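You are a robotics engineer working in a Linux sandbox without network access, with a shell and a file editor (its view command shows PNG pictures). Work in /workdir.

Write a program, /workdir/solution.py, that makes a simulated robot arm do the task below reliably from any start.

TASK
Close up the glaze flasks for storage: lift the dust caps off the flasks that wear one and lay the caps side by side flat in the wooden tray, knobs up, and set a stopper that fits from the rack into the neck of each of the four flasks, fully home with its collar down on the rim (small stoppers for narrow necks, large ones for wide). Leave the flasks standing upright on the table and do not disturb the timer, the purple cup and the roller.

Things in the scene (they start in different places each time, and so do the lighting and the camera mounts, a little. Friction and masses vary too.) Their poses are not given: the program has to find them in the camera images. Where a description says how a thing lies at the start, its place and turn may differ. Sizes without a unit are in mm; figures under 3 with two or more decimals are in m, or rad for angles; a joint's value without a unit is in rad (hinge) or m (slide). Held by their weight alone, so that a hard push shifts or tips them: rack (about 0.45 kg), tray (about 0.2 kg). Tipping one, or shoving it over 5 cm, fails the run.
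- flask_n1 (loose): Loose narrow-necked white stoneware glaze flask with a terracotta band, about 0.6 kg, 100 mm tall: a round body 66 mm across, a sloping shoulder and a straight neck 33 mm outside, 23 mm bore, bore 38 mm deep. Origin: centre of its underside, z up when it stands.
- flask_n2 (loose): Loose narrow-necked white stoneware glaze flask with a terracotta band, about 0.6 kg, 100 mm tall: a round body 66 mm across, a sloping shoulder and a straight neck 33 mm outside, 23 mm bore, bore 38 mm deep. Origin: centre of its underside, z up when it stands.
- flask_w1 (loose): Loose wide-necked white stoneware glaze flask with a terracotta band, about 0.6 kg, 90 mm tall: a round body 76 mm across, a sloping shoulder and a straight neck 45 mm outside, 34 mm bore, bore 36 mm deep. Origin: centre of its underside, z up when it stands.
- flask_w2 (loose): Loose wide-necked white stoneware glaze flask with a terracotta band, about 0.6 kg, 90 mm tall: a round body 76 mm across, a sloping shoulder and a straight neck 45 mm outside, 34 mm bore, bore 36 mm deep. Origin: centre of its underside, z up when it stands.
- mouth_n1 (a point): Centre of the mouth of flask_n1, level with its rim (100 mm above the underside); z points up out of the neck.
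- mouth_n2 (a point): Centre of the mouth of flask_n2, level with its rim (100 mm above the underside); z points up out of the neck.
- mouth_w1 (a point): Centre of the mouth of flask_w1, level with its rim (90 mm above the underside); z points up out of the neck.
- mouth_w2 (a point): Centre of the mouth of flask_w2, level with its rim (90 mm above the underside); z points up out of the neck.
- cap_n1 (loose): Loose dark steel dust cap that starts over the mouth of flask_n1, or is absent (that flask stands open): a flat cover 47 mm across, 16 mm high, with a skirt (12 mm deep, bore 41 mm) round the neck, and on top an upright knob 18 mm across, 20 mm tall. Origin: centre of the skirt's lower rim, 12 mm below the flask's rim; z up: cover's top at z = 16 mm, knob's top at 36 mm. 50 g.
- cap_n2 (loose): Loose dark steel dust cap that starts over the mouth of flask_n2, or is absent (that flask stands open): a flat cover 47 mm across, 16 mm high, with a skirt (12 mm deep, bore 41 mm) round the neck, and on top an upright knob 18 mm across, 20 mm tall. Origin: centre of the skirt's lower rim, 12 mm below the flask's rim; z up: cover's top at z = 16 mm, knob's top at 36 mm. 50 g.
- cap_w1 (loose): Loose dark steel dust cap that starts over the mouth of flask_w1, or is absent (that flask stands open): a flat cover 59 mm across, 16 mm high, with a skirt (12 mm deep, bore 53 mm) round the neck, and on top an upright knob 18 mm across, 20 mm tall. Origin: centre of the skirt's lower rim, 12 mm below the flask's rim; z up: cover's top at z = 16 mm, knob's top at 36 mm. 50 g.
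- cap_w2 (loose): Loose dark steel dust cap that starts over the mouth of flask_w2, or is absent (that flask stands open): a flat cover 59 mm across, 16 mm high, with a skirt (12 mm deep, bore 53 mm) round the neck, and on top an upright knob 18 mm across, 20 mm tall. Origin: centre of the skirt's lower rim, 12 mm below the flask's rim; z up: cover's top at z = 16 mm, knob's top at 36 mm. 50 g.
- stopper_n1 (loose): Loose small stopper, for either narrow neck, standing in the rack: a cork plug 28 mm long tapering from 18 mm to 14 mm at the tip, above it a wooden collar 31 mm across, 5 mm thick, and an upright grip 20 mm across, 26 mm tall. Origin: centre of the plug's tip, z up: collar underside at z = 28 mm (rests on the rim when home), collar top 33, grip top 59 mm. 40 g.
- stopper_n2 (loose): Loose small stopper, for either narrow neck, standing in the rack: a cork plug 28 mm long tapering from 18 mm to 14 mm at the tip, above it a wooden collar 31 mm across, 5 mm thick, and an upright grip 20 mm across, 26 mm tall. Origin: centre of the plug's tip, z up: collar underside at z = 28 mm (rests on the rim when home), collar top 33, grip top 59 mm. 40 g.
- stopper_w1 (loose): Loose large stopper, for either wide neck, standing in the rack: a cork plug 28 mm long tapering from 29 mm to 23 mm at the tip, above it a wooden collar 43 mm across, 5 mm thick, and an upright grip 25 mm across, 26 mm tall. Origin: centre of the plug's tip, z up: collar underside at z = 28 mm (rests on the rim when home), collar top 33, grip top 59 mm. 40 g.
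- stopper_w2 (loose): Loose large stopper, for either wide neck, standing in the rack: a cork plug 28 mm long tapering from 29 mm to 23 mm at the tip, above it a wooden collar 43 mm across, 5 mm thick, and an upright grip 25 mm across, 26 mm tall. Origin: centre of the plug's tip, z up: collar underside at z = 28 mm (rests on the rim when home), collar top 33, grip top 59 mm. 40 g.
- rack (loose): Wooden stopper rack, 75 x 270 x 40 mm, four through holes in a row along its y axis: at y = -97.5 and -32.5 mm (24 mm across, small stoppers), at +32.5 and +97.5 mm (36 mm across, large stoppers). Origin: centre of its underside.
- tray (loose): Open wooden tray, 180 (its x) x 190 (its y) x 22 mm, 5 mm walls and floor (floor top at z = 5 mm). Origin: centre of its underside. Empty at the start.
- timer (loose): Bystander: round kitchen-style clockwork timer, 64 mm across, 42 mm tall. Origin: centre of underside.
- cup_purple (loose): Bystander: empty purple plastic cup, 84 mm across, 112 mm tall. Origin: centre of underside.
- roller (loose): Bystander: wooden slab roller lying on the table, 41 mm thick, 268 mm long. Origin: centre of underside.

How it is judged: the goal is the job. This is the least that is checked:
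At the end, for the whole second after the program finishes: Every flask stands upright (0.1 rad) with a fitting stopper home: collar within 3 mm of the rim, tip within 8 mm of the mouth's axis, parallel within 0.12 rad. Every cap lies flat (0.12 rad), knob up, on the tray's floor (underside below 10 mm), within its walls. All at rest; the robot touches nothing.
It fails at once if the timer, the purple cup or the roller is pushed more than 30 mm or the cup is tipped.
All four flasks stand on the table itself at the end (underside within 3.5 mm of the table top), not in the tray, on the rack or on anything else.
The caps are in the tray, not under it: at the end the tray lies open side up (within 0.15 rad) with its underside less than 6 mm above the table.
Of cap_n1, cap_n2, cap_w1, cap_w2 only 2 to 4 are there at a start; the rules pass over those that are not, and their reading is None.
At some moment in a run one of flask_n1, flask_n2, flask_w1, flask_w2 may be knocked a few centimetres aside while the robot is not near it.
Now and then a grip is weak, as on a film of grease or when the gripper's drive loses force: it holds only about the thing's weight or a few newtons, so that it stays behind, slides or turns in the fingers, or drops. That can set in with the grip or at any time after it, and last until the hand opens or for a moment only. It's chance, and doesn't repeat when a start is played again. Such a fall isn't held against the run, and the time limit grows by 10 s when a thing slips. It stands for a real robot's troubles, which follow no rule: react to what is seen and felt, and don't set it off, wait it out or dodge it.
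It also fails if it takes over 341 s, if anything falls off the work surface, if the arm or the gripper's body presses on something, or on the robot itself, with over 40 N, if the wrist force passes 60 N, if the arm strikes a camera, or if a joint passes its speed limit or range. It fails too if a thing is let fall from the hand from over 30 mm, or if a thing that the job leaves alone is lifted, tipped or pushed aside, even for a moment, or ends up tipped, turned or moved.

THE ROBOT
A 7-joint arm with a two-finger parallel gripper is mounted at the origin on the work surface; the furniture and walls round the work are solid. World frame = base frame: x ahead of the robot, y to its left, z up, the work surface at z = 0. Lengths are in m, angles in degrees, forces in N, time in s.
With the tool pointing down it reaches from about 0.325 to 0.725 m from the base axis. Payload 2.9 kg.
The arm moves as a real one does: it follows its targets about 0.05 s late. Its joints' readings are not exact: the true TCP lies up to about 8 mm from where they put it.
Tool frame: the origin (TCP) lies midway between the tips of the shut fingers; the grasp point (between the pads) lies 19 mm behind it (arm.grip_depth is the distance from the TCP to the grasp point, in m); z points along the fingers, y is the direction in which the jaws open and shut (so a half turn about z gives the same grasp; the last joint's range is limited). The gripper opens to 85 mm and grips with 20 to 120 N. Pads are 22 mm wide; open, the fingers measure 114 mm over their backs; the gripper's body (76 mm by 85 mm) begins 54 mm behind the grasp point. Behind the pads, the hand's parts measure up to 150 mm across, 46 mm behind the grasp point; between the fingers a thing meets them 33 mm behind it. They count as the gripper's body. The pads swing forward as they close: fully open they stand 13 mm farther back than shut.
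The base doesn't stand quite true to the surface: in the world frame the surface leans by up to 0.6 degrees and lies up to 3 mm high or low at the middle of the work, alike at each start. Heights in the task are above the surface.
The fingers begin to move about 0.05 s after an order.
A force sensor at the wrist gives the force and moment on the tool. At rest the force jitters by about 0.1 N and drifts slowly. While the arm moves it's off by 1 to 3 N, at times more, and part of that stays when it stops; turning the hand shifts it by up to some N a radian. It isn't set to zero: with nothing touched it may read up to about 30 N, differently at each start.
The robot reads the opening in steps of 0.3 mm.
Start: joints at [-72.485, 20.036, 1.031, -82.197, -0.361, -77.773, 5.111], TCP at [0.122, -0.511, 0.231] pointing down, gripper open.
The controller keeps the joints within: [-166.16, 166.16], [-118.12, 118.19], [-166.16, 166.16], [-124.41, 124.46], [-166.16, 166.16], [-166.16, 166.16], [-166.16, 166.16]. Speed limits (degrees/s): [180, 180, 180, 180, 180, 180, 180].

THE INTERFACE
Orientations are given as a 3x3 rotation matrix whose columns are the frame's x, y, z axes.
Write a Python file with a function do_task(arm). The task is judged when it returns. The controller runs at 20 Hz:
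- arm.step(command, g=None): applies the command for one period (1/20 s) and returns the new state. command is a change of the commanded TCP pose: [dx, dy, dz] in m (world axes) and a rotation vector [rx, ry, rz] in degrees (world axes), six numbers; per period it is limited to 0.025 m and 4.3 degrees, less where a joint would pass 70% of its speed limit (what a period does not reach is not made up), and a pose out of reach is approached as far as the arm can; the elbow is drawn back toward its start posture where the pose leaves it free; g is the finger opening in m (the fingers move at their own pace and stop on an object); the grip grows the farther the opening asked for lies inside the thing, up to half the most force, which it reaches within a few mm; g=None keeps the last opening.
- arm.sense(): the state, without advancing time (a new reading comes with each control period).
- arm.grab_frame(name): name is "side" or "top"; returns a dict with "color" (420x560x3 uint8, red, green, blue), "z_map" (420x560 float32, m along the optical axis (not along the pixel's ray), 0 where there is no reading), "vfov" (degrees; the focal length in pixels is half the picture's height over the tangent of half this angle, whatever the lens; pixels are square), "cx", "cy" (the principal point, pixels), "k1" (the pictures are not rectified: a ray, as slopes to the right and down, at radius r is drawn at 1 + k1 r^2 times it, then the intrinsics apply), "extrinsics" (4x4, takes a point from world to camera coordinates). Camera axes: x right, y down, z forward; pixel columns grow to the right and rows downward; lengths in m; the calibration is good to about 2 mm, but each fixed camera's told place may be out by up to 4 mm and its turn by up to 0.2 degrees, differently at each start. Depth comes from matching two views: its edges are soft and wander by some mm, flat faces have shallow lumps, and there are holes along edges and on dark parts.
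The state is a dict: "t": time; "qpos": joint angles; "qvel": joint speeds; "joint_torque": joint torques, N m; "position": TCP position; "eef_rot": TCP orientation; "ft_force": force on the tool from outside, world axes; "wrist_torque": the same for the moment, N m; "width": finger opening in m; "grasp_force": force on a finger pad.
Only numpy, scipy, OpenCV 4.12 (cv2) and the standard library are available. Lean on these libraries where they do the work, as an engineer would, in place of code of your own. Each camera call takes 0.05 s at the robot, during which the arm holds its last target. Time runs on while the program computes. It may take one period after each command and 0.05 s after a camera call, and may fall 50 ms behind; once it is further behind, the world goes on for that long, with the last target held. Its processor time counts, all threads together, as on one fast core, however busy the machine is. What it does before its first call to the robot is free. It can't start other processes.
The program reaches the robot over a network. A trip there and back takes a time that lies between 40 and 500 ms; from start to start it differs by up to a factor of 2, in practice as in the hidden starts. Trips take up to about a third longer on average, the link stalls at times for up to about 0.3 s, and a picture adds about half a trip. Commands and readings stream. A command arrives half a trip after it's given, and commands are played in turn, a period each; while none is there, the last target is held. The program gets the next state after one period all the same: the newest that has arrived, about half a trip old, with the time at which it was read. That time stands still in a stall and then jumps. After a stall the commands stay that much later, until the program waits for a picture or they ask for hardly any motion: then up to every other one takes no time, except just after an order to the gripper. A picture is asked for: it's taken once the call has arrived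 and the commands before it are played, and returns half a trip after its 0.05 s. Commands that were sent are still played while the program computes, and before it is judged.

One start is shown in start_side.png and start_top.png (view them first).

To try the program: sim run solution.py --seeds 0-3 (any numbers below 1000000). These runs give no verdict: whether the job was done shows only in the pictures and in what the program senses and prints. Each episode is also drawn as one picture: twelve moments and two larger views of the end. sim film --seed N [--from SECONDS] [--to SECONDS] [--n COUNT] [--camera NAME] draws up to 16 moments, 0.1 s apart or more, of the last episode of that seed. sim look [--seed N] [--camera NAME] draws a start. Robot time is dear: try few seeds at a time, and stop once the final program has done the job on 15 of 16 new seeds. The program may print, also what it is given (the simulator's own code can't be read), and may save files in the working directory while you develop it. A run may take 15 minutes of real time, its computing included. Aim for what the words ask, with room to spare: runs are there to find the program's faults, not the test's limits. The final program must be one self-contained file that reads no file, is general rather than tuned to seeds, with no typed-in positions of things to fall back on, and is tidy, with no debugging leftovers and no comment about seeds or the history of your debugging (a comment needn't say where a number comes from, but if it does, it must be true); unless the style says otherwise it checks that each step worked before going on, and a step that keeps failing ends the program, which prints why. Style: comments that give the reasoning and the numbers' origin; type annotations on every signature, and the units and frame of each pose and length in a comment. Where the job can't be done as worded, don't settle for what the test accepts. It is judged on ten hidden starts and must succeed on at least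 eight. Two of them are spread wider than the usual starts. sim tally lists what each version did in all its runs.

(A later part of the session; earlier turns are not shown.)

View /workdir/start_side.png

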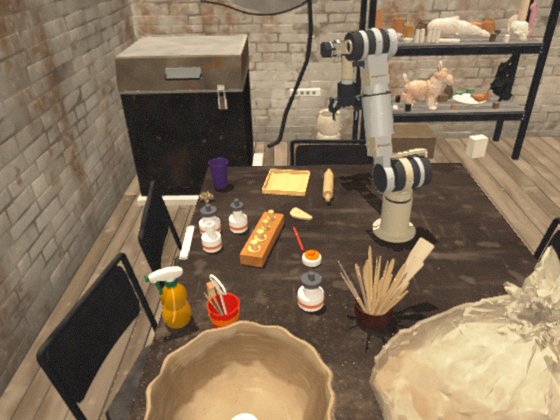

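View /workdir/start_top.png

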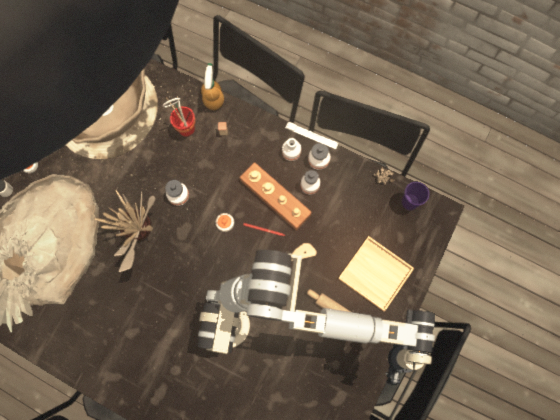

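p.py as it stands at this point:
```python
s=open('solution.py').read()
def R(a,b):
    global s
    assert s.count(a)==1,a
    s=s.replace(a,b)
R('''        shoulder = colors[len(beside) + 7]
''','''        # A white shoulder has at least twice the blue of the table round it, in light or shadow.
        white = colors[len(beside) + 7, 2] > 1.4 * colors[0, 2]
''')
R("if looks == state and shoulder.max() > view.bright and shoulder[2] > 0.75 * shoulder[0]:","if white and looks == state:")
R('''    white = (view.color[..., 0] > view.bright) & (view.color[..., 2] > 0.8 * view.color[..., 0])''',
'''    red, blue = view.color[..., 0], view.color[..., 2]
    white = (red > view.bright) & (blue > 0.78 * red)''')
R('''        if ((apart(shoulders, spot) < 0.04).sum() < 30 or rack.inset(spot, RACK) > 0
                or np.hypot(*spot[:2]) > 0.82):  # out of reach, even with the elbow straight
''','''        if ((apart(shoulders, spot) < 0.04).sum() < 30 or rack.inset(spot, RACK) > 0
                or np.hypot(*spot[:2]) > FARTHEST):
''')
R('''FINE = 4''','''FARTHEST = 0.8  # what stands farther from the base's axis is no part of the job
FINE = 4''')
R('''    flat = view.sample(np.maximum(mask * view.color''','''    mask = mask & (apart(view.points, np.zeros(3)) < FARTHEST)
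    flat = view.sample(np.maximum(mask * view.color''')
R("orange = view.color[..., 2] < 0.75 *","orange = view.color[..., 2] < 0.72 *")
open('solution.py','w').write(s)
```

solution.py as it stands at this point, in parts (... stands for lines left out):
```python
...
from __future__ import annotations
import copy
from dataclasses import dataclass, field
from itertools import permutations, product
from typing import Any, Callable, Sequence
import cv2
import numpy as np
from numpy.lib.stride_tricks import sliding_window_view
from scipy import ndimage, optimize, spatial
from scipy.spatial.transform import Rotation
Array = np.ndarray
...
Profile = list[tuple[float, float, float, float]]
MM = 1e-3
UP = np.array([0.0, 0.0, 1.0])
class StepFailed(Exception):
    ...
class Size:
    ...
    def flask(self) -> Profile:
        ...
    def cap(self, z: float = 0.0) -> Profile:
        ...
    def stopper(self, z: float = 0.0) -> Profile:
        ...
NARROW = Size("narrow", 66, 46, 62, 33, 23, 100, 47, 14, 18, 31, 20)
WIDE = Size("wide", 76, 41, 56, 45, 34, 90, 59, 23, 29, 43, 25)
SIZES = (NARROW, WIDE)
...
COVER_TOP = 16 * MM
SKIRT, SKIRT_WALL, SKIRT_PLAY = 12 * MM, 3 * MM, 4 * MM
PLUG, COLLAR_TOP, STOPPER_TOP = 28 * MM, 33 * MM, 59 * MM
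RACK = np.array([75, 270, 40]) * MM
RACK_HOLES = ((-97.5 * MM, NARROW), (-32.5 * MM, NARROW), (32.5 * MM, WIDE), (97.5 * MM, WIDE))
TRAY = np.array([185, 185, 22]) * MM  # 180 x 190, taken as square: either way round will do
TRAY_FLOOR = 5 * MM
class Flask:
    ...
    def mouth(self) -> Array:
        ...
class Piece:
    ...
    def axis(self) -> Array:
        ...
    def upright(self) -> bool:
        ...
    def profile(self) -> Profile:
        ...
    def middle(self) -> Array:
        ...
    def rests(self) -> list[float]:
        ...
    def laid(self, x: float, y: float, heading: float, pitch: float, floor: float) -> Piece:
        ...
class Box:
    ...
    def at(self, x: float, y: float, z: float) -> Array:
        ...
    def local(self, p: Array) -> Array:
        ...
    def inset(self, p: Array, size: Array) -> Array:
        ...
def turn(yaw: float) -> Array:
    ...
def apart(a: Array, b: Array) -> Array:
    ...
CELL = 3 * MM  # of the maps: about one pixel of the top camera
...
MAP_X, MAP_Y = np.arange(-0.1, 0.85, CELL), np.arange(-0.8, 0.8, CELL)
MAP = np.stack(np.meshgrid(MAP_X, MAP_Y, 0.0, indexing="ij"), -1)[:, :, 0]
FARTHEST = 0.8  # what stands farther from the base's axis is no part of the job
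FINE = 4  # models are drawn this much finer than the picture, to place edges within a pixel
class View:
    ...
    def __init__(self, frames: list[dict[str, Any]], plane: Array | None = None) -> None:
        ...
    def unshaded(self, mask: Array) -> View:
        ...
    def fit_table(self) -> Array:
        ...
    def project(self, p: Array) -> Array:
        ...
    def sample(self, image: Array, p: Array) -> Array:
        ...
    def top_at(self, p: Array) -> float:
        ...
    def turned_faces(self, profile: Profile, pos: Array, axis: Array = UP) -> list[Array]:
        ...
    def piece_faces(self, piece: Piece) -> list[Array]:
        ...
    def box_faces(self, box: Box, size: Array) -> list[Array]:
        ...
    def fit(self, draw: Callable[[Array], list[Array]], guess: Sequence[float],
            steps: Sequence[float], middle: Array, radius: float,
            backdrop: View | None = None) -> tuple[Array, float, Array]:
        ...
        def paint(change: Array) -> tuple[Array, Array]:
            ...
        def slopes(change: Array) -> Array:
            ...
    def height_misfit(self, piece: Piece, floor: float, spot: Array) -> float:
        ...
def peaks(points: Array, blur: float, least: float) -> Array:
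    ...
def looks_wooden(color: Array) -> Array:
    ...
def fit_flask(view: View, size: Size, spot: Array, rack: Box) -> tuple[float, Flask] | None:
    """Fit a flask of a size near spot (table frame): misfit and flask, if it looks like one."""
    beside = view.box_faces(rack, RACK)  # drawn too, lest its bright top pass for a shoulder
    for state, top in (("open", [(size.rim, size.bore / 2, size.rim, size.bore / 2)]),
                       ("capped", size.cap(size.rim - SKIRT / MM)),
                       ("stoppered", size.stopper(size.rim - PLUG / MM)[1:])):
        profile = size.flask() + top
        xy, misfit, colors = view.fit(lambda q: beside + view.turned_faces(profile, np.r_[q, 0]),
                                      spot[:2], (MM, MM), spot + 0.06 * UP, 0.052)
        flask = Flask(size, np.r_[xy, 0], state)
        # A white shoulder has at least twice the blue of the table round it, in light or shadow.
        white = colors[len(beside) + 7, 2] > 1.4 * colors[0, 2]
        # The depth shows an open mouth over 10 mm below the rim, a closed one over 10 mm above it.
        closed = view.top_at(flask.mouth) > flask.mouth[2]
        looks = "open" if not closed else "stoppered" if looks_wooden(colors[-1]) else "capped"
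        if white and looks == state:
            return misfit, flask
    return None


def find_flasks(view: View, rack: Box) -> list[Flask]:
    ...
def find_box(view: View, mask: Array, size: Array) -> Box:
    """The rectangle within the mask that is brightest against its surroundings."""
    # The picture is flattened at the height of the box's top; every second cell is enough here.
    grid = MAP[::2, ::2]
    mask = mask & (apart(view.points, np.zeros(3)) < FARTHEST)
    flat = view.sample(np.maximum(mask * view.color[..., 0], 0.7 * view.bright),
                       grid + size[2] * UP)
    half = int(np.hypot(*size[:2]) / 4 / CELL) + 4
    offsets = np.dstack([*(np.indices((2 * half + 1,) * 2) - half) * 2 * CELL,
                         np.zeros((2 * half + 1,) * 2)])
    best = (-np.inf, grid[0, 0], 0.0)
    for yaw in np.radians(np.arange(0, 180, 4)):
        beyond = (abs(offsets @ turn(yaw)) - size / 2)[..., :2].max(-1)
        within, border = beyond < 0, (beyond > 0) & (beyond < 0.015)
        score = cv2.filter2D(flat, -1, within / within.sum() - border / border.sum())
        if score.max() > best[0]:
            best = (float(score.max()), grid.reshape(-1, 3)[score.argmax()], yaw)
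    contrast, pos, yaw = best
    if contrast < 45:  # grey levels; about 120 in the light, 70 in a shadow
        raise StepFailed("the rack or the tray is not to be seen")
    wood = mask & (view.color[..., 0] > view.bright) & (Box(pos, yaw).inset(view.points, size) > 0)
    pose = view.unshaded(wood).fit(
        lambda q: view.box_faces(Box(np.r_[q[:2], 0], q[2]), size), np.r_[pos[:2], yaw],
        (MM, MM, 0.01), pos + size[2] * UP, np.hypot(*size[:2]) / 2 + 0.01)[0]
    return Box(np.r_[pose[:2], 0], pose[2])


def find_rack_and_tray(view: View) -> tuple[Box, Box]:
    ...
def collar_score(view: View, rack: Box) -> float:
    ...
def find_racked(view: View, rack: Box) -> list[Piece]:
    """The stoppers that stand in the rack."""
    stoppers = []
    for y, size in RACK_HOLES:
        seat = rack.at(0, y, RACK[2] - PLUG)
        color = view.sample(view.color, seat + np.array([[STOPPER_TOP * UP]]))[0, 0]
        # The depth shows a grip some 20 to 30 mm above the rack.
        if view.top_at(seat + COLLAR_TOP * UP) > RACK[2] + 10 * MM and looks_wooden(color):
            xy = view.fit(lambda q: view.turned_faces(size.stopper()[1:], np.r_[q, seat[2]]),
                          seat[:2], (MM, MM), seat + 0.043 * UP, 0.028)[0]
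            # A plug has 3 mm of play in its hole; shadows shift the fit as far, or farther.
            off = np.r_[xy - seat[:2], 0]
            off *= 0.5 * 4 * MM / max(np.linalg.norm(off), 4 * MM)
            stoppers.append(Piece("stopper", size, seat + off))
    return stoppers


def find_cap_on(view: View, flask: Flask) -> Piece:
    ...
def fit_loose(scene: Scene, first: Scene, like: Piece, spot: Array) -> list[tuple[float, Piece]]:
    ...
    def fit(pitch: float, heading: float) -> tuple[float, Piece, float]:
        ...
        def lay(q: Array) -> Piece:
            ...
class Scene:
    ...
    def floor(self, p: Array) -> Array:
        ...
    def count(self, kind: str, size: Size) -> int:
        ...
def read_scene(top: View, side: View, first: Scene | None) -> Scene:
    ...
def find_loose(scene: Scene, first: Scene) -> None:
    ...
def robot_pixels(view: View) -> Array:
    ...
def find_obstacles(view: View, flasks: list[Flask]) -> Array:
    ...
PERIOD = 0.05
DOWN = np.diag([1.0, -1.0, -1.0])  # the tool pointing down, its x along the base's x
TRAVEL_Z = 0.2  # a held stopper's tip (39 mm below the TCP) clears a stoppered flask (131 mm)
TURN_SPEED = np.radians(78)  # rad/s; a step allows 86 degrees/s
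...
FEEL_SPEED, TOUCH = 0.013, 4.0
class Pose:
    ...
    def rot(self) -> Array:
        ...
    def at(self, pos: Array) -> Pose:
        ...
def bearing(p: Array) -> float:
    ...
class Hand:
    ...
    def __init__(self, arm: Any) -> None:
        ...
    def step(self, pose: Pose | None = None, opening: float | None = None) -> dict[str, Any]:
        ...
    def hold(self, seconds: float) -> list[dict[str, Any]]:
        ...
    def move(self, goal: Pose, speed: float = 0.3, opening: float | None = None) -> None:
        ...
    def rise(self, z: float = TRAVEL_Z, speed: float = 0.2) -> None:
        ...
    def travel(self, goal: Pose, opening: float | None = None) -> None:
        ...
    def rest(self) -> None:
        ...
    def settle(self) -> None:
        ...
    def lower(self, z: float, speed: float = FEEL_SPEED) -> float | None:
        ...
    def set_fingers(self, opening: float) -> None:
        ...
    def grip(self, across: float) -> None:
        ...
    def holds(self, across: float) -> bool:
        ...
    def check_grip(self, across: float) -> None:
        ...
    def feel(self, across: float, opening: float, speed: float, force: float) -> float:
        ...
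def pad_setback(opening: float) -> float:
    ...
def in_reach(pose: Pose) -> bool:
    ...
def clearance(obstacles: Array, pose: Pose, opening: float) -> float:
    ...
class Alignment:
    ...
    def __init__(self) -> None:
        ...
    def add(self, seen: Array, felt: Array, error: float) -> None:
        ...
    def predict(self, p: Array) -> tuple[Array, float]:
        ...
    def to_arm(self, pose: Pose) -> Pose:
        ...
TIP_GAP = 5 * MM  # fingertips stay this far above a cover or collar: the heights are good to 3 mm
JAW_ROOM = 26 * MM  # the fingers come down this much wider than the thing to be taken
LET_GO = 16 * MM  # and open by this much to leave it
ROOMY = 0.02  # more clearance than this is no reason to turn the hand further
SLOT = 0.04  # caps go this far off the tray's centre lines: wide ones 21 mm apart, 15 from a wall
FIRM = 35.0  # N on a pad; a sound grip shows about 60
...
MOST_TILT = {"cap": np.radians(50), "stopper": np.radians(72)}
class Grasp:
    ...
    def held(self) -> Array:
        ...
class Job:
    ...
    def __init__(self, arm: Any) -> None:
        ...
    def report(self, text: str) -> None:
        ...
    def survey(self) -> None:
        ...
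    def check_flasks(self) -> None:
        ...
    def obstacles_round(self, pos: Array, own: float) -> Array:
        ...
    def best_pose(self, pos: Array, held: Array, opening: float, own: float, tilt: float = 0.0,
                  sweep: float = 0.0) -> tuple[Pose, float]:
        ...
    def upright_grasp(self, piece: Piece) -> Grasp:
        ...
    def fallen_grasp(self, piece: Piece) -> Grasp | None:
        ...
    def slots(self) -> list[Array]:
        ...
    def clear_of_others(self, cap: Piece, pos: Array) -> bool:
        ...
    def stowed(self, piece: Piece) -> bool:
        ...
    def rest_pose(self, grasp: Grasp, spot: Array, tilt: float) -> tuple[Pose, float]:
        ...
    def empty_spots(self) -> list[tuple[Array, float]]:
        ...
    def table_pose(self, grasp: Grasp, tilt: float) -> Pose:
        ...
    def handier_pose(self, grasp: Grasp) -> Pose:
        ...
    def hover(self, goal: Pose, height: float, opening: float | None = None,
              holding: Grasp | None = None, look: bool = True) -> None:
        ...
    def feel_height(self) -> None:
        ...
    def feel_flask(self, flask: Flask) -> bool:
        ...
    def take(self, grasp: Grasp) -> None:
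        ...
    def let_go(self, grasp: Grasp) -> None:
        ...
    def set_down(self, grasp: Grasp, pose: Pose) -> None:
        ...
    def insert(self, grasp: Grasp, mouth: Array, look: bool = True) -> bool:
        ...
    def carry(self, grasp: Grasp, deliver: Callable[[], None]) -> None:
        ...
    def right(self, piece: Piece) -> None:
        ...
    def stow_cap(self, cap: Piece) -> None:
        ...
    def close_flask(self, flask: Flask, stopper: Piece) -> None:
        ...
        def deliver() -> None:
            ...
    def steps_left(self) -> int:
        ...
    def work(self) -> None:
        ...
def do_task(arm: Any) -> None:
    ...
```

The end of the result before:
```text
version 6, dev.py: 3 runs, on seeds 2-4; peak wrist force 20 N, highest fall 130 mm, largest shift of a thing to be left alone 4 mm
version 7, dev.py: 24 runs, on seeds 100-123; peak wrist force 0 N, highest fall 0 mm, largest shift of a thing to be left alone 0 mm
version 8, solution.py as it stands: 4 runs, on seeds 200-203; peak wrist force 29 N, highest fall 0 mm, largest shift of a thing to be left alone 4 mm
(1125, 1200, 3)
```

```bash
cd /workdir && for s in 200 201 202 203; do sim film --seed $s --n 2 --camera top; done; sim film --help 2>&1 | head -20
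```

```text
picture: /workdir/pics/part_1_200.png
picture: /workdir/pics/part_2_201.png
picture: /workdir/pics/part_3_202.png
picture: /workdir/pics/part_4_203.png
usage: sim film [-h] [--seed SEED] [--from START] [--to STOP] [--n N]
                [--camera CAMERA]

options:
  -h, --help       show this help message and exit
  --seed SEED
  --from START
  --to STOP
  --n N
  --camera CAMERA
```

```bash
cd /workdir && python3 -c "
import cv2,numpy as np
rows=[]
for k,s in enumerate(range(200,204),1):
    im=cv2.imread(f'pics/part_{k}_{s}.png'); print(im.shape); w=im.shape[1]//2; h=im.shape[0]
    a,b=im[:,:w],im[:,w:2*w]; d=np.clip(128+2*(b.astype(int)-a),0,255).astype(np.uint8)
    c=lambda x:cv2.resize(x[int(h*.18):int(h*.82),int(w*.2):int(w*.85)],(660,480),interpolation=cv2.INTER_CUBIC)
    rows.append(np.hstack([c(a),c(b),c(d)]))
cv2.imwrite('x.png',np.vstack(rows))"
```

View /workdir/x.png

```text
(450, 1200, 3)
(450, 1200, 3)
(450, 1200, 3)
(450, 1200, 3)
```

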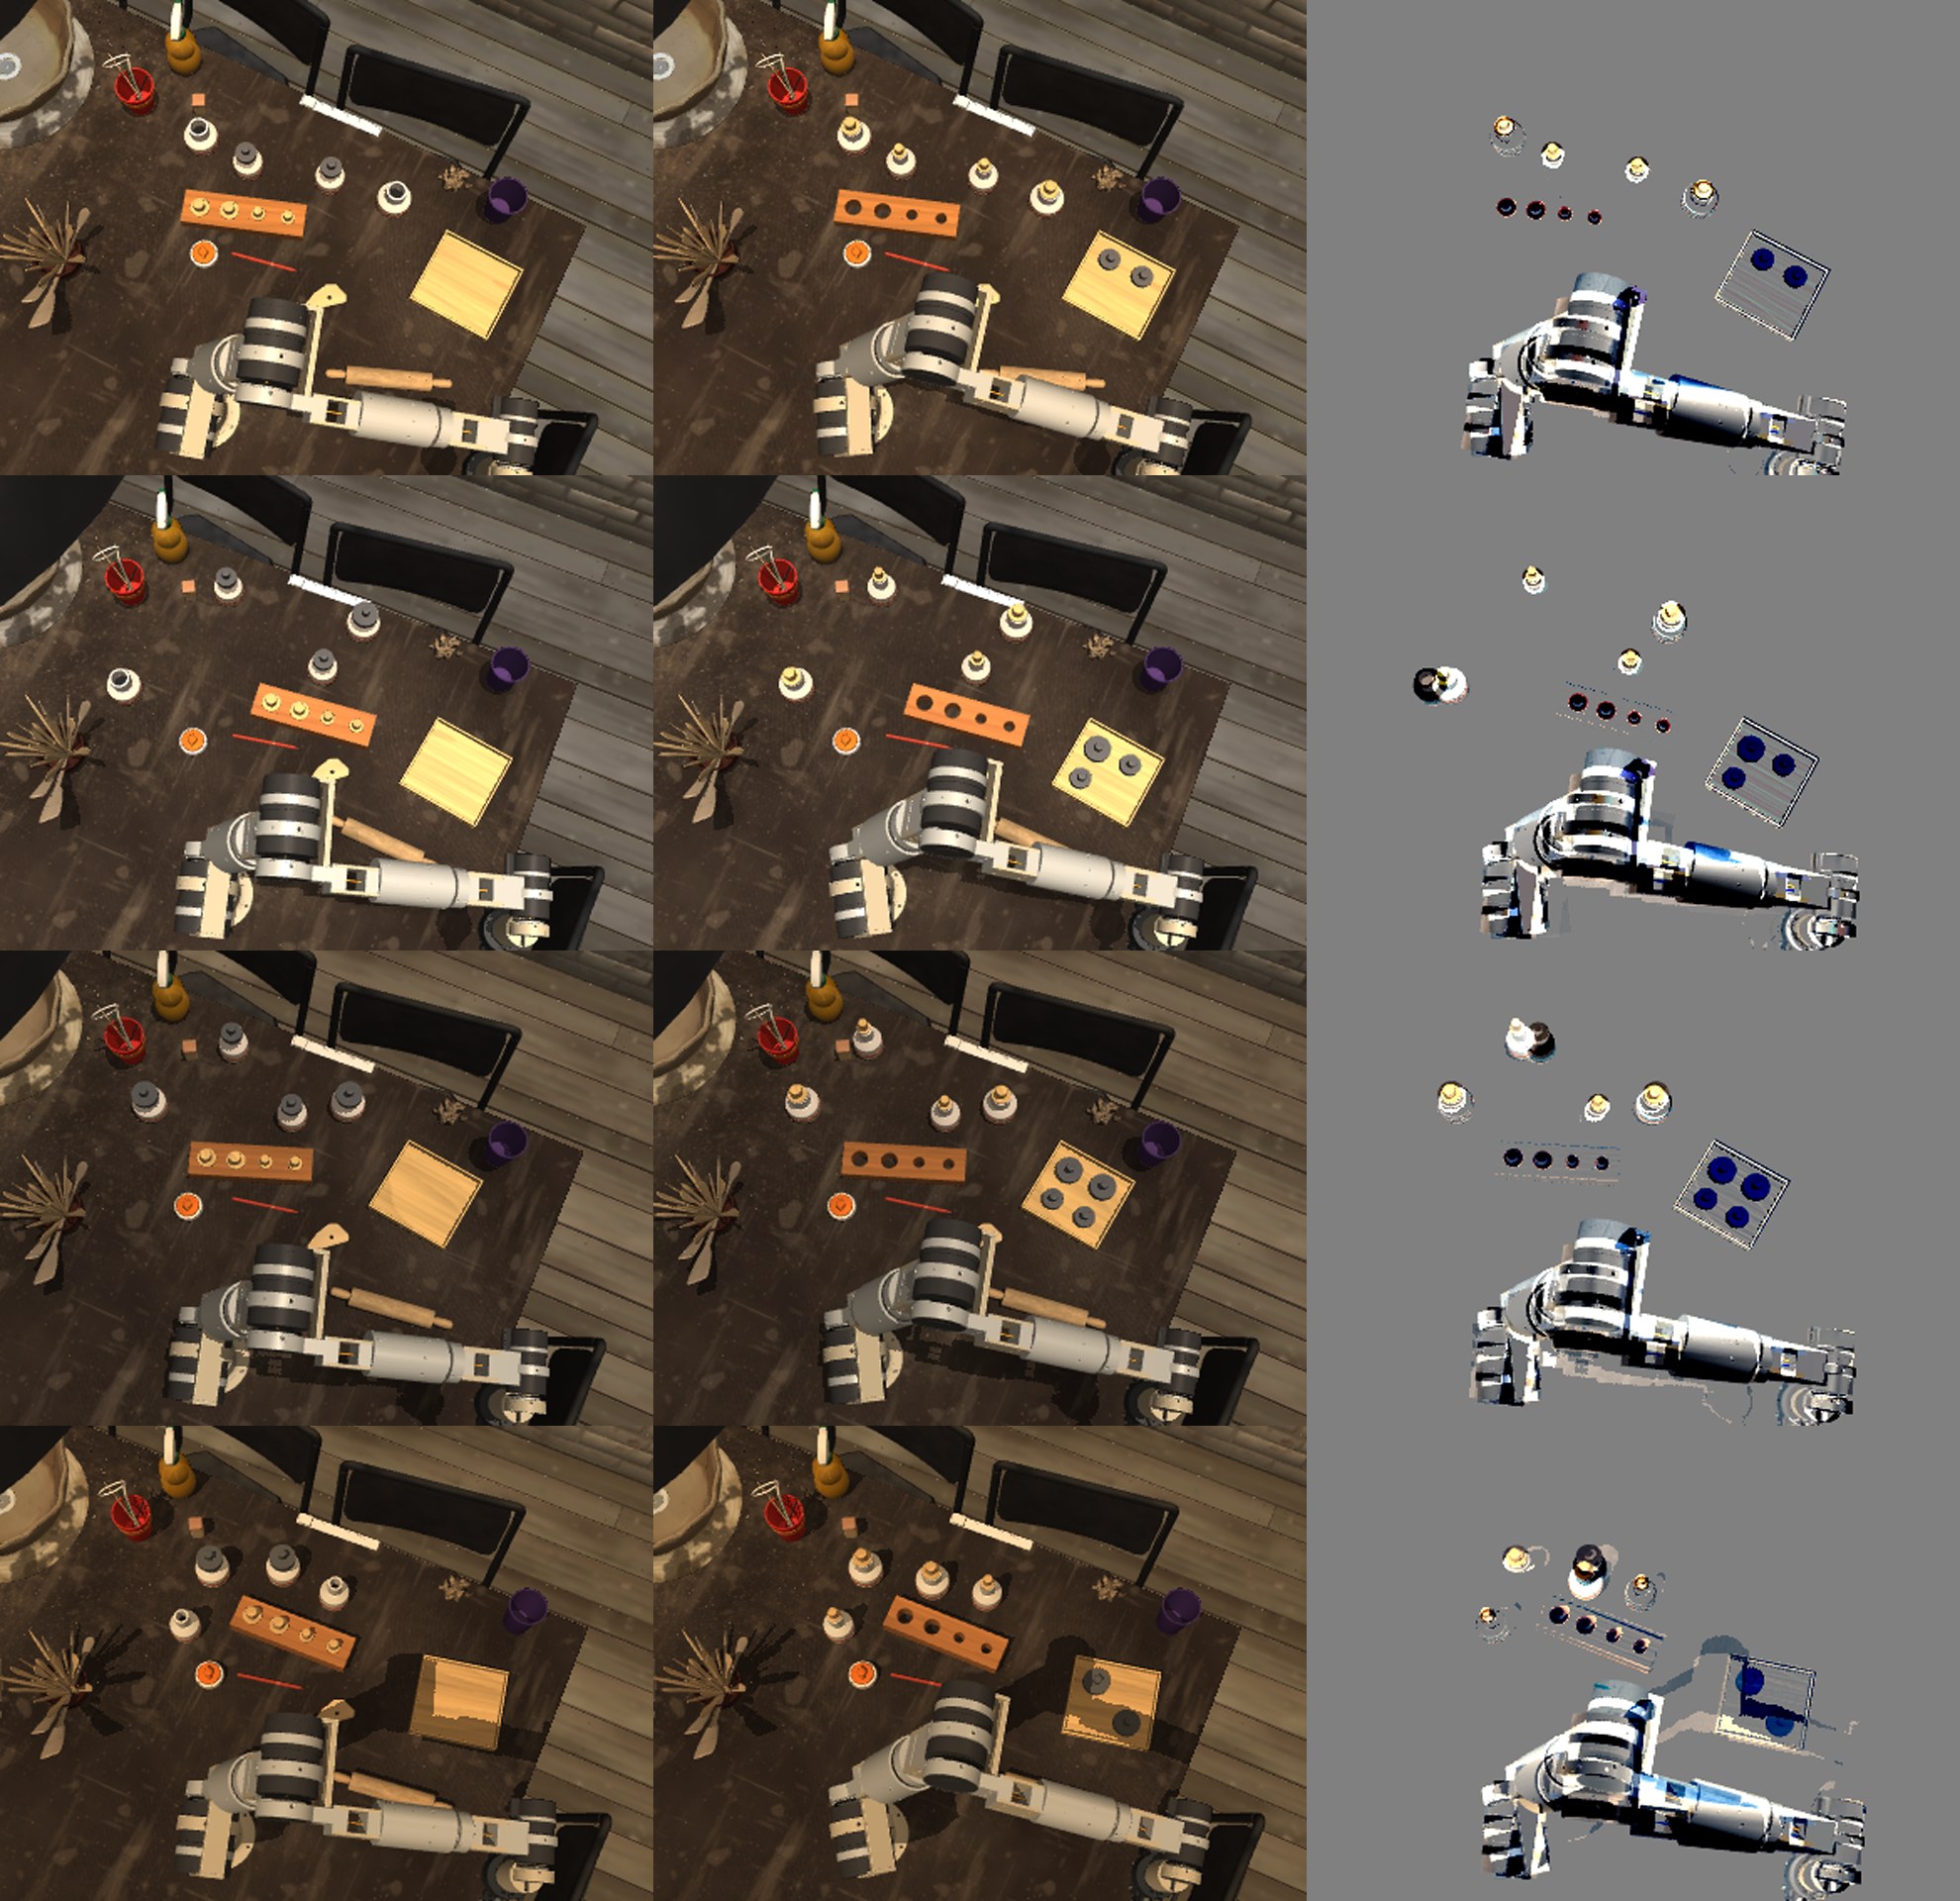

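```bash
cd /workdir && cat > p.py <<'E'
s=open('solution.py').read()
def R(a,b):
    global s
    assert s.count(a)==1,a
    s=s.replace(a,b)
R("# A white shoulder has at least twice the blue of the table round it, in light or shadow.","# A white shoulder has two to four times the blue of the table round it.")
R('''    # The picture is flattened at the height of the box's top; every second cell is enough here.
    grid = MAP[::2, ::2]
    mask = mask & (apart(view.points, np.zeros(3)) < FARTHEST)
    flat = view.sample(np.maximum(mask * view.color[..., 0], 0.7 * view.bright),
                       grid + size[2] * UP)
''','''    mask = mask & (apart(view.points, np.zeros(3)) < FARTHEST)
    red = np.maximum(mask * view.color[..., 0], 0.7 * view.bright)  # the rest: as dark as the table
    # The picture is flattened at the height of the box's top; every second cell is enough here.
    grid = MAP[::2, ::2]
    flat = view.sample(red, grid + size[2] * UP)
''')
R('''    wood = mask & (view.color[..., 0] > view.bright) & (Box(pos, yaw).inset(view.points, size) > 0)''','''    wood = (red > view.bright) & (Box(pos, yaw).inset(view.points, size) > 0)''')
R('''            # A plug has 3 mm of play in its hole; shadows shift the fit as far, or farther.
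''','''            # A plug has 3 mm of play in its hole, and shadows shift the fit as far or farther:
            # so go half way from the hole's centre to the fit, and 2 mm at most.
''')
open('solution.py','w').write(s)
E
python3 p.py; awk 'length>100' solution.py; sed -n 180,235p solution.py; sed -n 372,500p solution.py; grep -n -i "seed\|debug\|dbg\|todo" solution.py
python3 - <<'E'
import ast,re
s=open('/workdir/solution.py').read(); t=ast.parse(s)
for n in ast.walk(t):
    if isinstance(n,ast.FunctionDef):
        if n.returns is None or any(a.annotation is None and a.arg!='self' for a in n.args.args): print('annot',n.name)
        if len(re.findall(r'\b'+n.name+r'\b',s))<2: print('unused',n.name)
for w in set(re.findall(r'\b[A-Z][A-Z_]{2,}\b',s))|{a.name for n in t.body if isinstance(n,(ast.Import,ast.ImportFrom)) for a in n.names}:
    if len(re.findall(r'\b'+w+r'\b',s))<2: print('once',w)
E
```

```text

CELL = 3 * MM  # of the maps: about one pixel of the top camera
# The mapped part of the table frame: the arm's reach of 0.725 m with room for a tray or rack.
MAP_X, MAP_Y = np.arange(-0.1, 0.85, CELL), np.arange(-0.8, 0.8, CELL)
MAP = np.stack(np.meshgrid(MAP_X, MAP_Y, 0.0, indexing="ij"), -1)[:, :, 0]
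FARTHEST = 0.8  # what stands farther from the base's axis is no part of the job
FINE = 4  # models are drawn this much finer than the picture, to place edges within a pixel


class View:
    """The mean of a few frames of one camera, with every pixel's point in the table frame."""

    def __init__(self, frames: list[dict[str, Any]], plane: Array | None = None) -> None:
        """plane: the table top as z = a x + b y + c in the world frame; fitted if None."""
        first = frames[0]
        self.color = np.mean([f["color"] for f in frames], 0, dtype=np.float32)
        depths = np.array([f["z_map"] for f in frames])
        depth = depths.sum(0) / np.maximum((depths > 0).sum(0), 1)
        nearest = ndimage.distance_transform_edt(depth == 0, return_indices=True)[1]
        self.depth = depth[tuple(nearest)]  # holes take the nearest reading
        rows, cols = self.depth.shape
        self.focal = rows / 2 / np.tan(np.radians(first["vfov"]) / 2)  # pixels
        self.centre, self.k1 = np.array([first["cx"], first["cy"]]), first["k1"]
        self.rot, self.shift = first["extrinsics"][:3, :3], first["extrinsics"][:3, 3]
        self.eye = -self.rot.T @ self.shift
        matrix = np.array([[self.focal, 0, first["cx"]], [0, self.focal, first["cy"]], UP])
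        pixels = np.dstack(np.meshgrid(np.arange(cols), np.arange(rows))).astype(np.float32)
        slopes = cv2.undistortPoints(pixels.reshape(-1, 1, 2), matrix, (self.k1, 0, 0, 0))
        rays = np.dstack([slopes.reshape(rows, cols, 2), np.ones((rows, cols))])
        self.points = (self.eye + (rays * self.depth[..., None]) @ self.rot).astype(np.float32)
        self.plane = self.fit_table() if plane is None else plane
        self.points[..., 2] -= self.points[..., :2] @ self.plane[:2] + self.plane[2]
        self.height = self.points[..., 2].copy()
        # The grey level that parts the dark table top (about 90) from white glaze and pale wood,
        # even in the arm's shadow, which dims them to about 175.
        self.bright = 1.5 * float(np.median(self.color[abs(self.height) < 5 * MM].max(1)))

    def unshaded(self, mask: Array) -> View:
        """This view with its shadows evened out, judged by the nearest pixels of a bright thing."""
        inner = ndimage.binary_erosion(mask)
        nearest = ndimage.distance_transform_edt(~inner, return_indices=True)[1]
        light = cv2.dilate(self.color[..., 0], np.ones((3, 3)))[tuple(nearest)]
        view = copy.copy(self)
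        view.color = self.color * 255 / np.maximum(light, self.bright)[..., None]
        return view

    def fit_table(self) -> Array:
        """Fit the table top in front of the robot, shedding what stands on it as outliers."""
        p = self.points[::2, ::2].reshape(-1, 3)
        reach = np.hypot(p[:, 0], p[:, 1])
        p = p[(reach > 0.2) & (reach < 0.75) & (p[:, 0] > 0) & (abs(p[:, 2]) < 0.025)]
        for _ in range(4):
            terms = np.c_[p[:, :2], np.ones(len(p))]
            plane = np.linalg.lstsq(terms, p[:, 2], rcond=None)[0]
            miss = p[:, 2] - terms @ plane
            p = p[abs(miss) < 2 * miss.std()]


def looks_wooden(color: Array) -> Array:
    """Whether colours are wood or cork rather than steel.

    Blue over red is up to 0.6 on wood and over 0.8 on steel; only wood is overexposed.
    """
    return (color[..., 2] < 0.75 * color[..., 0]) | (color[..., 0] > 240)


def fit_flask(view: View, size: Size, spot: Array, rack: Box) -> tuple[float, Flask] | None:
    """Fit a flask of a size near spot (table frame): misfit and flask, if it looks like one."""
    beside = view.box_faces(rack, RACK)  # drawn too, lest its bright top pass for a shoulder
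    for state, top in (("open", [(size.rim, size.bore / 2, size.rim, size.bore / 2)]),
                       ("capped", size.cap(size.rim - SKIRT / MM)),
                       ("stoppered", size.stopper(size.rim - PLUG / MM)[1:])):
        profile = size.flask() + top
        xy, misfit, colors = view.fit(lambda q: beside + view.turned_faces(profile, np.r_[q, 0]),
                                      spot[:2], (MM, MM), spot + 0.06 * UP, 0.052)
        flask = Flask(size, np.r_[xy, 0], state)
        # A white shoulder has two to four times the blue of the table round it.
        white = colors[len(beside) + 7, 2] > 1.4 * colors[0, 2]
        # The depth shows an open mouth over 10 mm below the rim, a closed one over 10 mm above it.
        closed = view.top_at(flask.mouth) > flask.mouth[2]
        looks = "open" if not closed else "stoppered" if looks_wooden(colors[-1]) else "capped"
        if white and looks == state:
            return misfit, flask
    return None


def find_flasks(view: View, rack: Box) -> list[Flask]:
    """The four flasks: things of a neck's height over a white shoulder."""
    red, blue = view.color[..., 0], view.color[..., 2]
    white = (red > view.bright) & (blue > 0.78 * red)
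    shoulders = view.points[white & (view.height > 0.03) & (view.height < 0.08)]
    found = []
    for spot in peaks(view.points[(view.height > 0.055) & (view.height < 0.135)], 18 * MM, 60):
        if ((apart(shoulders, spot) < 0.04).sum() < 30 or rack.inset(spot, RACK) > 0
                or np.hypot(*spot[:2]) > FARTHEST):
            continue
        # The points lie on the side that faces the camera; their middle is some 9 mm off the axis.
        spot[:2] += 9 * MM * (spot - view.eye)[:2] / apart(spot, view.eye)
        found.append([fit_flask(view, size, spot, rack) for size in SIZES])
    # Taking two of each size settles a flask whose size a shadow's edge leaves in doubt.
    choices = [[a[0], b[0], c[1], d[1]] for a, b, c, d in permutations(found, 4)]
    choices = [choice for choice in choices if all(choice)]
    if not choices:
        raise StepFailed("two narrow and two wide flasks are not to be seen standing")
    return [flask for _, flask in min(choices, key=lambda fits: sum(fit[0] for fit in fits))]


def find_box(view: View, mask: Array, size: Array) -> Box:
    """The rectangle within the mask that is brightest against its surroundings."""
    mask = mask & (apart(view.points, np.zeros(3)) < FARTHEST)
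    red = np.maximum(mask * view.color[..., 0], 0.7 * view.bright)  # the rest: as dark as the table
    # The picture is flattened at the height of the box's top; every second cell is enough here.
    grid = MAP[::2, ::2]
    flat = view.sample(red, grid + size[2] * UP)
    half = int(np.hypot(*size[:2]) / 4 / CELL) + 4
    offsets = np.dstack([*(np.indices((2 * half + 1,) * 2) - half) * 2 * CELL,
                         np.zeros((2 * half + 1,) * 2)])
    best = (-np.inf, grid[0, 0], 0.0)
    for yaw in np.radians(np.arange(0, 180, 4)):
        beyond = (abs(offsets @ turn(yaw)) - size / 2)[..., :2].max(-1)
        within, border = beyond < 0, (beyond > 0) & (beyond < 0.015)
        score = cv2.filter2D(flat, -1, within / within.sum() - border / border.sum())
        if score.max() > best[0]:
            best = (float(score.max()), grid.reshape(-1, 3)[score.argmax()], yaw)
    contrast, pos, yaw = best
    if contrast < 45:  # grey levels; about 120 in the light, 70 in a shadow
        raise StepFailed("the rack or the tray is not to be seen")
    wood = (red > view.bright) & (Box(pos, yaw).inset(view.points, size) > 0)
    pose = view.unshaded(wood).fit(
        lambda q: view.box_faces(Box(np.r_[q[:2], 0], q[2]), size), np.r_[pos[:2], yaw],
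        (MM, MM, 0.01), pos + size[2] * UP, np.hypot(*size[:2]) / 2 + 0.01)[0]
    return Box(np.r_[pose[:2], 0], pose[2])


def find_rack_and_tray(view: View) -> tuple[Box, Box]:
    """Both are bright wood; the rack is the orange, higher one."""
    orange = view.color[..., 2] < 0.72 * view.color[..., 0]
    return (find_box(view, orange & (abs(view.height - 0.05) < 0.03), RACK),
            find_box(view, abs(view.height - 0.008) < 0.022, TRAY))

def collar_score(view: View, rack: Box) -> float:
    """Positive if the large stoppers stand where they belong with the rack this way round.

    A circle between the two collars' sizes runs over a large collar, which is paler than the rack,
    but round a small one.  Each point is set against the rack just outside it, in the same light.
    """
    angles = np.linspace(0, 2 * np.pi, 24, endpoint=False)
    ring = np.c_[np.cos(angles), np.sin(angles), 0 * angles]
    circles = np.array([(NARROW.collar + WIDE.collar) / 4, WIDE.collar / 2 + 7])[:, None, None] * MM
    score = 0.0
    for y, size in RACK_HOLES:
        inner, outer = view.sample(view.color[..., 2], rack.at(0, y, RACK[2]) + circles * ring)
        score += np.median(inner / outer) * (1 if size is WIDE else -1)
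    return score


def find_racked(view: View, rack: Box) -> list[Piece]:
    """The stoppers that stand in the rack."""
    stoppers = []
    for y, size in RACK_HOLES:
        seat = rack.at(0, y, RACK[2] - PLUG)
        color = view.sample(view.color, seat + np.array([[STOPPER_TOP * UP]]))[0, 0]
        # The depth shows a grip some 20 to 30 mm above the rack.
        if view.top_at(seat + COLLAR_TOP * UP) > RACK[2] + 10 * MM and looks_wooden(color):
            xy = view.fit(lambda q: view.turned_faces(size.stopper()[1:], np.r_[q, seat[2]]),
                          seat[:2], (MM, MM), seat + 0.043 * UP, 0.028)[0]
            # A plug has 3 mm of play in its hole, and shadows shift the fit as far or farther:
            # so go half way from the hole's centre to the fit, and 2 mm at most.
            off = np.r_[xy - seat[:2], 0]
            off *= 0.5 * 4 * MM / max(np.linalg.norm(off), 4 * MM)
            stoppers.append(Piece("stopper", size, seat + off))
    return stoppers


def find_cap_on(view: View, flask: Flask) -> Piece:
    """The cap on a flask; one that slipped from the fingers may have landed off centre."""
    seat = flask.mouth - SKIRT * UP
    below = view.turned_faces(flask.size.flask(), flask.pos)
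    xy = view.fit(lambda q: below + view.turned_faces(flask.size.cap(), np.r_[q, seat[2]]),
                  seat[:2], (MM, MM), flask.mouth, 0.045)[0]
    return Piece("cap", flask.size, np.r_[xy, seat[2]])


def fit_loose(scene: Scene, first: Scene, like: Piece, spot: Array) -> list[tuple[float, Piece]]:
    """The resting poses in which a piece could explain the pictures at spot, with their misfits."""
unused do_task
once INTER_LINEAR
once annotations
```

```bash
cd /workdir && python3 - <<'E'
s=open('solution.py').read()
s=s.replace("if contrast < 45:  # grey levels; about 120 in the light, 70 in a shadow","if contrast < 30:  # grey levels; about 120 in the light, 70 in a shadow, less with caps on it")
s=s.replace("TRAY))\n\ndef collar_score","TRAY))\n\n\ndef collar_score")
s=s.replace("# A white shoulder has two to four times the blue of the table round it.","# A white shoulder has about twice the blue of the table round it, or more.")
open('solution.py','w').write(s)
E
awk 'length>100' solution.py; time sim run solution.py --seeds 300-307
```

```text
seed 300: ran (192.93 s, 4.82 s of it while the program computed)
  peaks (forces smoothed over 0.04 s; joint_speed as a share of its limit): {'wrist_N': 23.13, 'joint_speed': 0.4}
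  printed:
      1.8 s  survey: 7 caps and stoppers still to place
     38.7 s  weak grip on a cap: setting it back
     98.5 s  survey: 4 caps and stoppers still to place
    135.3 s  stopper in on try 1, its collar met the rim +0.5 mm from the expected height
    152.1 s  stopper in on try 1, its collar met the rim +1.5 mm from the expected height
    167.8 s  stopper in on try 1, its collar met the rim +1.1 mm from the expected height
    185.0 s  stopper in on try 1, its collar met the rim +0.7 mm from the expected height
    191.5 s  survey: 0 caps and stoppers still to place
    191.5 s  done: every flask is stoppered and every cap lies in the tray
seed 301: ran (241.39 s, 6.67 s of it while the program computed)
  peaks (forces smoothed over 0.04 s; joint_speed as a share of its limit): {'wrist_N': 31.7, 'joint_speed': 0.41}
  printed:
      2.4 s  survey: 8 caps and stoppers still to place
    118.8 s  survey: 4 caps and stoppers still to place
    177.5 s  stopper in on try 1, its collar met the rim +1.3 mm from the expected height
    194.8 s  stopper in on try 1, its collar met the rim +1.8 mm from the expected height
    215.2 s  stopper in on try 1, its collar met the rim +1.9 mm from the expected height
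    232.7 s  stopper in on try 1, its collar met the rim +1.1 mm from the expected height
    239.9 s  survey: 0 caps and stoppers still to place
    239.9 s  done: every flask is stoppered and every cap lies in the tray
seed 302: ran (172.9 s, 4.01 s of it while the program computed)
  peaks (forces smoothed over 0.04 s; joint_speed as a share of its limit): {'wrist_N': 19.95, 'joint_speed': 0.4}
  printed:
      1.8 s  survey: 6 caps and stoppers still to place
     69.1 s  survey: 4 caps and stoppers still to place
    108.7 s  stopper in on try 1, its collar met the rim +0.8 mm from the expected height
    128.0 s  stopper in on try 1, its collar met the rim +0.8 mm from the expected height
    145.1 s  stopper in on try 1, its collar met the rim +0.4 mm from the expected height
    165.4 s  stopper in on try 1, its collar met the rim -1.1 mm from the expected height
    171.5 s  survey: 0 caps and stoppers still to place
    171.5 s  done: every flask is stoppered and every cap lies in the tray
seed 303: ran (201.38 s, 4.56 s of it while the program computed)
  peaks (forces smoothed over 0.04 s; joint_speed as a share of its limit): {'wrist_N': 20.08, 'joint_speed': 0.4}
  printed:
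      1.7 s  survey: 7 caps and stoppers still to place
     53.7 s  step failed: a flask has moved
     59.5 s  survey: 6 caps and stoppers still to place
    101.8 s  survey: 4 caps and stoppers still to place
    138.5 s  stopper in on try 1, its collar met the rim -0.2 mm from the expected height
    158.9 s  stopper in on try 1, its collar met the rim +1.8 mm from the expected height
    173.7 s  stopper in on try 1, its collar met the rim +1.4 mm from the expected height
    180.3 s  weak grip on a stopper: setting it back
    194.5 s  stopper in on try 1, its collar met the rim +1.6 mm from the expected height
    200.0 s  survey: 0 caps and stoppers still to place
    200.0 s  done: every flask is stoppered and every cap lies in the tray
seed 304: ran (218.33 s, 5.42 s of it while the program computed)
  peaks (forces smoothed over 0.04 s; joint_speed as a share of its limit): {'wrist_N': 28.09, 'joint_speed': 0.41}
  printed:
      1.9 s  survey: 8 caps and stoppers still to place
    105.8 s  survey: 4 caps and stoppers still to place
    161.5 s  stopper in on try 1, its collar met the rim +0.3 mm from the expected height
    177.2 s  stopper in on try 1, its collar met the rim +0.3 mm from the expected height
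    194.4 s  stopper in on try 1, its collar met the rim +0.8 mm from the expected height
    210.7 s  stopper in on try 1, its collar met the rim +0.3 mm from the expected height
    216.9 s  survey: 0 caps and stoppers still to place
    216.9 s  done: every flask is stoppered and every cap lies in the tray
seed 305: ran (276.62 s, 8.21 s of it while the program computed)
  peaks (forces smoothed over 0.04 s; joint_speed as a share of its limit): {'wrist_N': 32.39, 'joint_speed': 0.4}
  printed:
      2.4 s  survey: 8 caps and stoppers still to place
     30.2 s  step failed: a flask has moved
     36.6 s  survey: 8 caps and stoppers still to place
    105.5 s  weak grip on a cap: setting it back
    127.7 s  survey: 4 caps and stoppers still to place
    193.0 s  weak grip on a stopper: setting it back
    196.0 s  weak grip on a stopper: setting it back
    209.5 s  stopper in on try 1, its collar met the rim +0.4 mm from the expected height
    228.2 s  stopper in on try 1, its collar met the rim +1.0 mm from the expected height
    249.0 s  stopper in on try 1, its collar met the rim +0.5 mm from the expected height
    267.6 s  stopper in on try 1, its collar met the rim +0.9 mm from the expected height
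    275.1 s  survey: 0 caps and stoppers still to place
    275.1 s  done: every flask is stoppered and every cap lies in the tray
seed 306: ran (252.69 s, 4.21 s of it while the program computed)
  peaks (forces smoothed over 0.04 s; joint_speed as a share of its limit): {'wrist_N': 26.65, 'joint_speed': 0.62}
  printed:
      1.5 s  survey: 8 caps and stoppers still to place
     54.9 s  weak grip on a cap: setting it back
    118.7 s  survey: 4 caps and stoppers still to place
    191.6 s  stopper in on try 1, its collar met the rim +0.6 mm from the expected height
    208.2 s  stopper in on try 1, its collar met the rim +0.7 mm from the expected height
    225.6 s  stopper in on try 1, its collar met the rim -0.2 mm from the expected height
    245.0 s  stopper in on try 1, its collar met the rim +0.1 mm from the expected height
    251.3 s  survey: 0 caps and stoppers still to place
    251.3 s  done: every flask is stoppered and every cap lies in the tray
seed 307: ran (263.88 s, 5.04 s of it while the program computed)
  peaks (forces smoothed over 0.04 s; joint_speed as a share of its limit): {'wrist_N': 27.62, 'joint_speed': 0.41}
  printed:
      2.0 s  survey: 8 caps and stoppers still to place
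    119.7 s  survey: 5 caps and stoppers still to place
    138.8 s  survey: 4 caps and stoppers still to place
    197.2 s  stopper in on try 1, its collar met the rim -0.4 mm from the expected height
    216.7 s  stopper in on try 1, its collar met the rim -0.7 mm from the expected height
    237.1 s  stopper in on try 1, its collar met the rim -5.9 mm from the expected height
    256.3 s  stopper in on try 1, its collar met the rim +0.6 mm from the expected height
    262.5 s  survey: 0 caps and stoppers still to place
    262.5 s  done: every flask is stoppered and every cap lies in the tray
seed 300 drawn, picture: /workdir/pics/film_54_300.png
seed 301 drawn, picture: /workdir/pics/film_54_301.png
seed 302 drawn, picture: /workdir/pics/film_54_302.png
seed 303 drawn, picture: /workdir/pics/film_54_303.png
seed 304 drawn, picture: /workdir/pics/film_54_304.png
seed 305 drawn, picture: /workdir/pics/film_54_305.png
seed 306 drawn, picture: /workdir/pics/film_54_306.png
seed 307 drawn, picture: /workdir/pics/film_54_307.png
8 run

real	19m35.720s
user	0m0.042s
sys	0m0.004s
```

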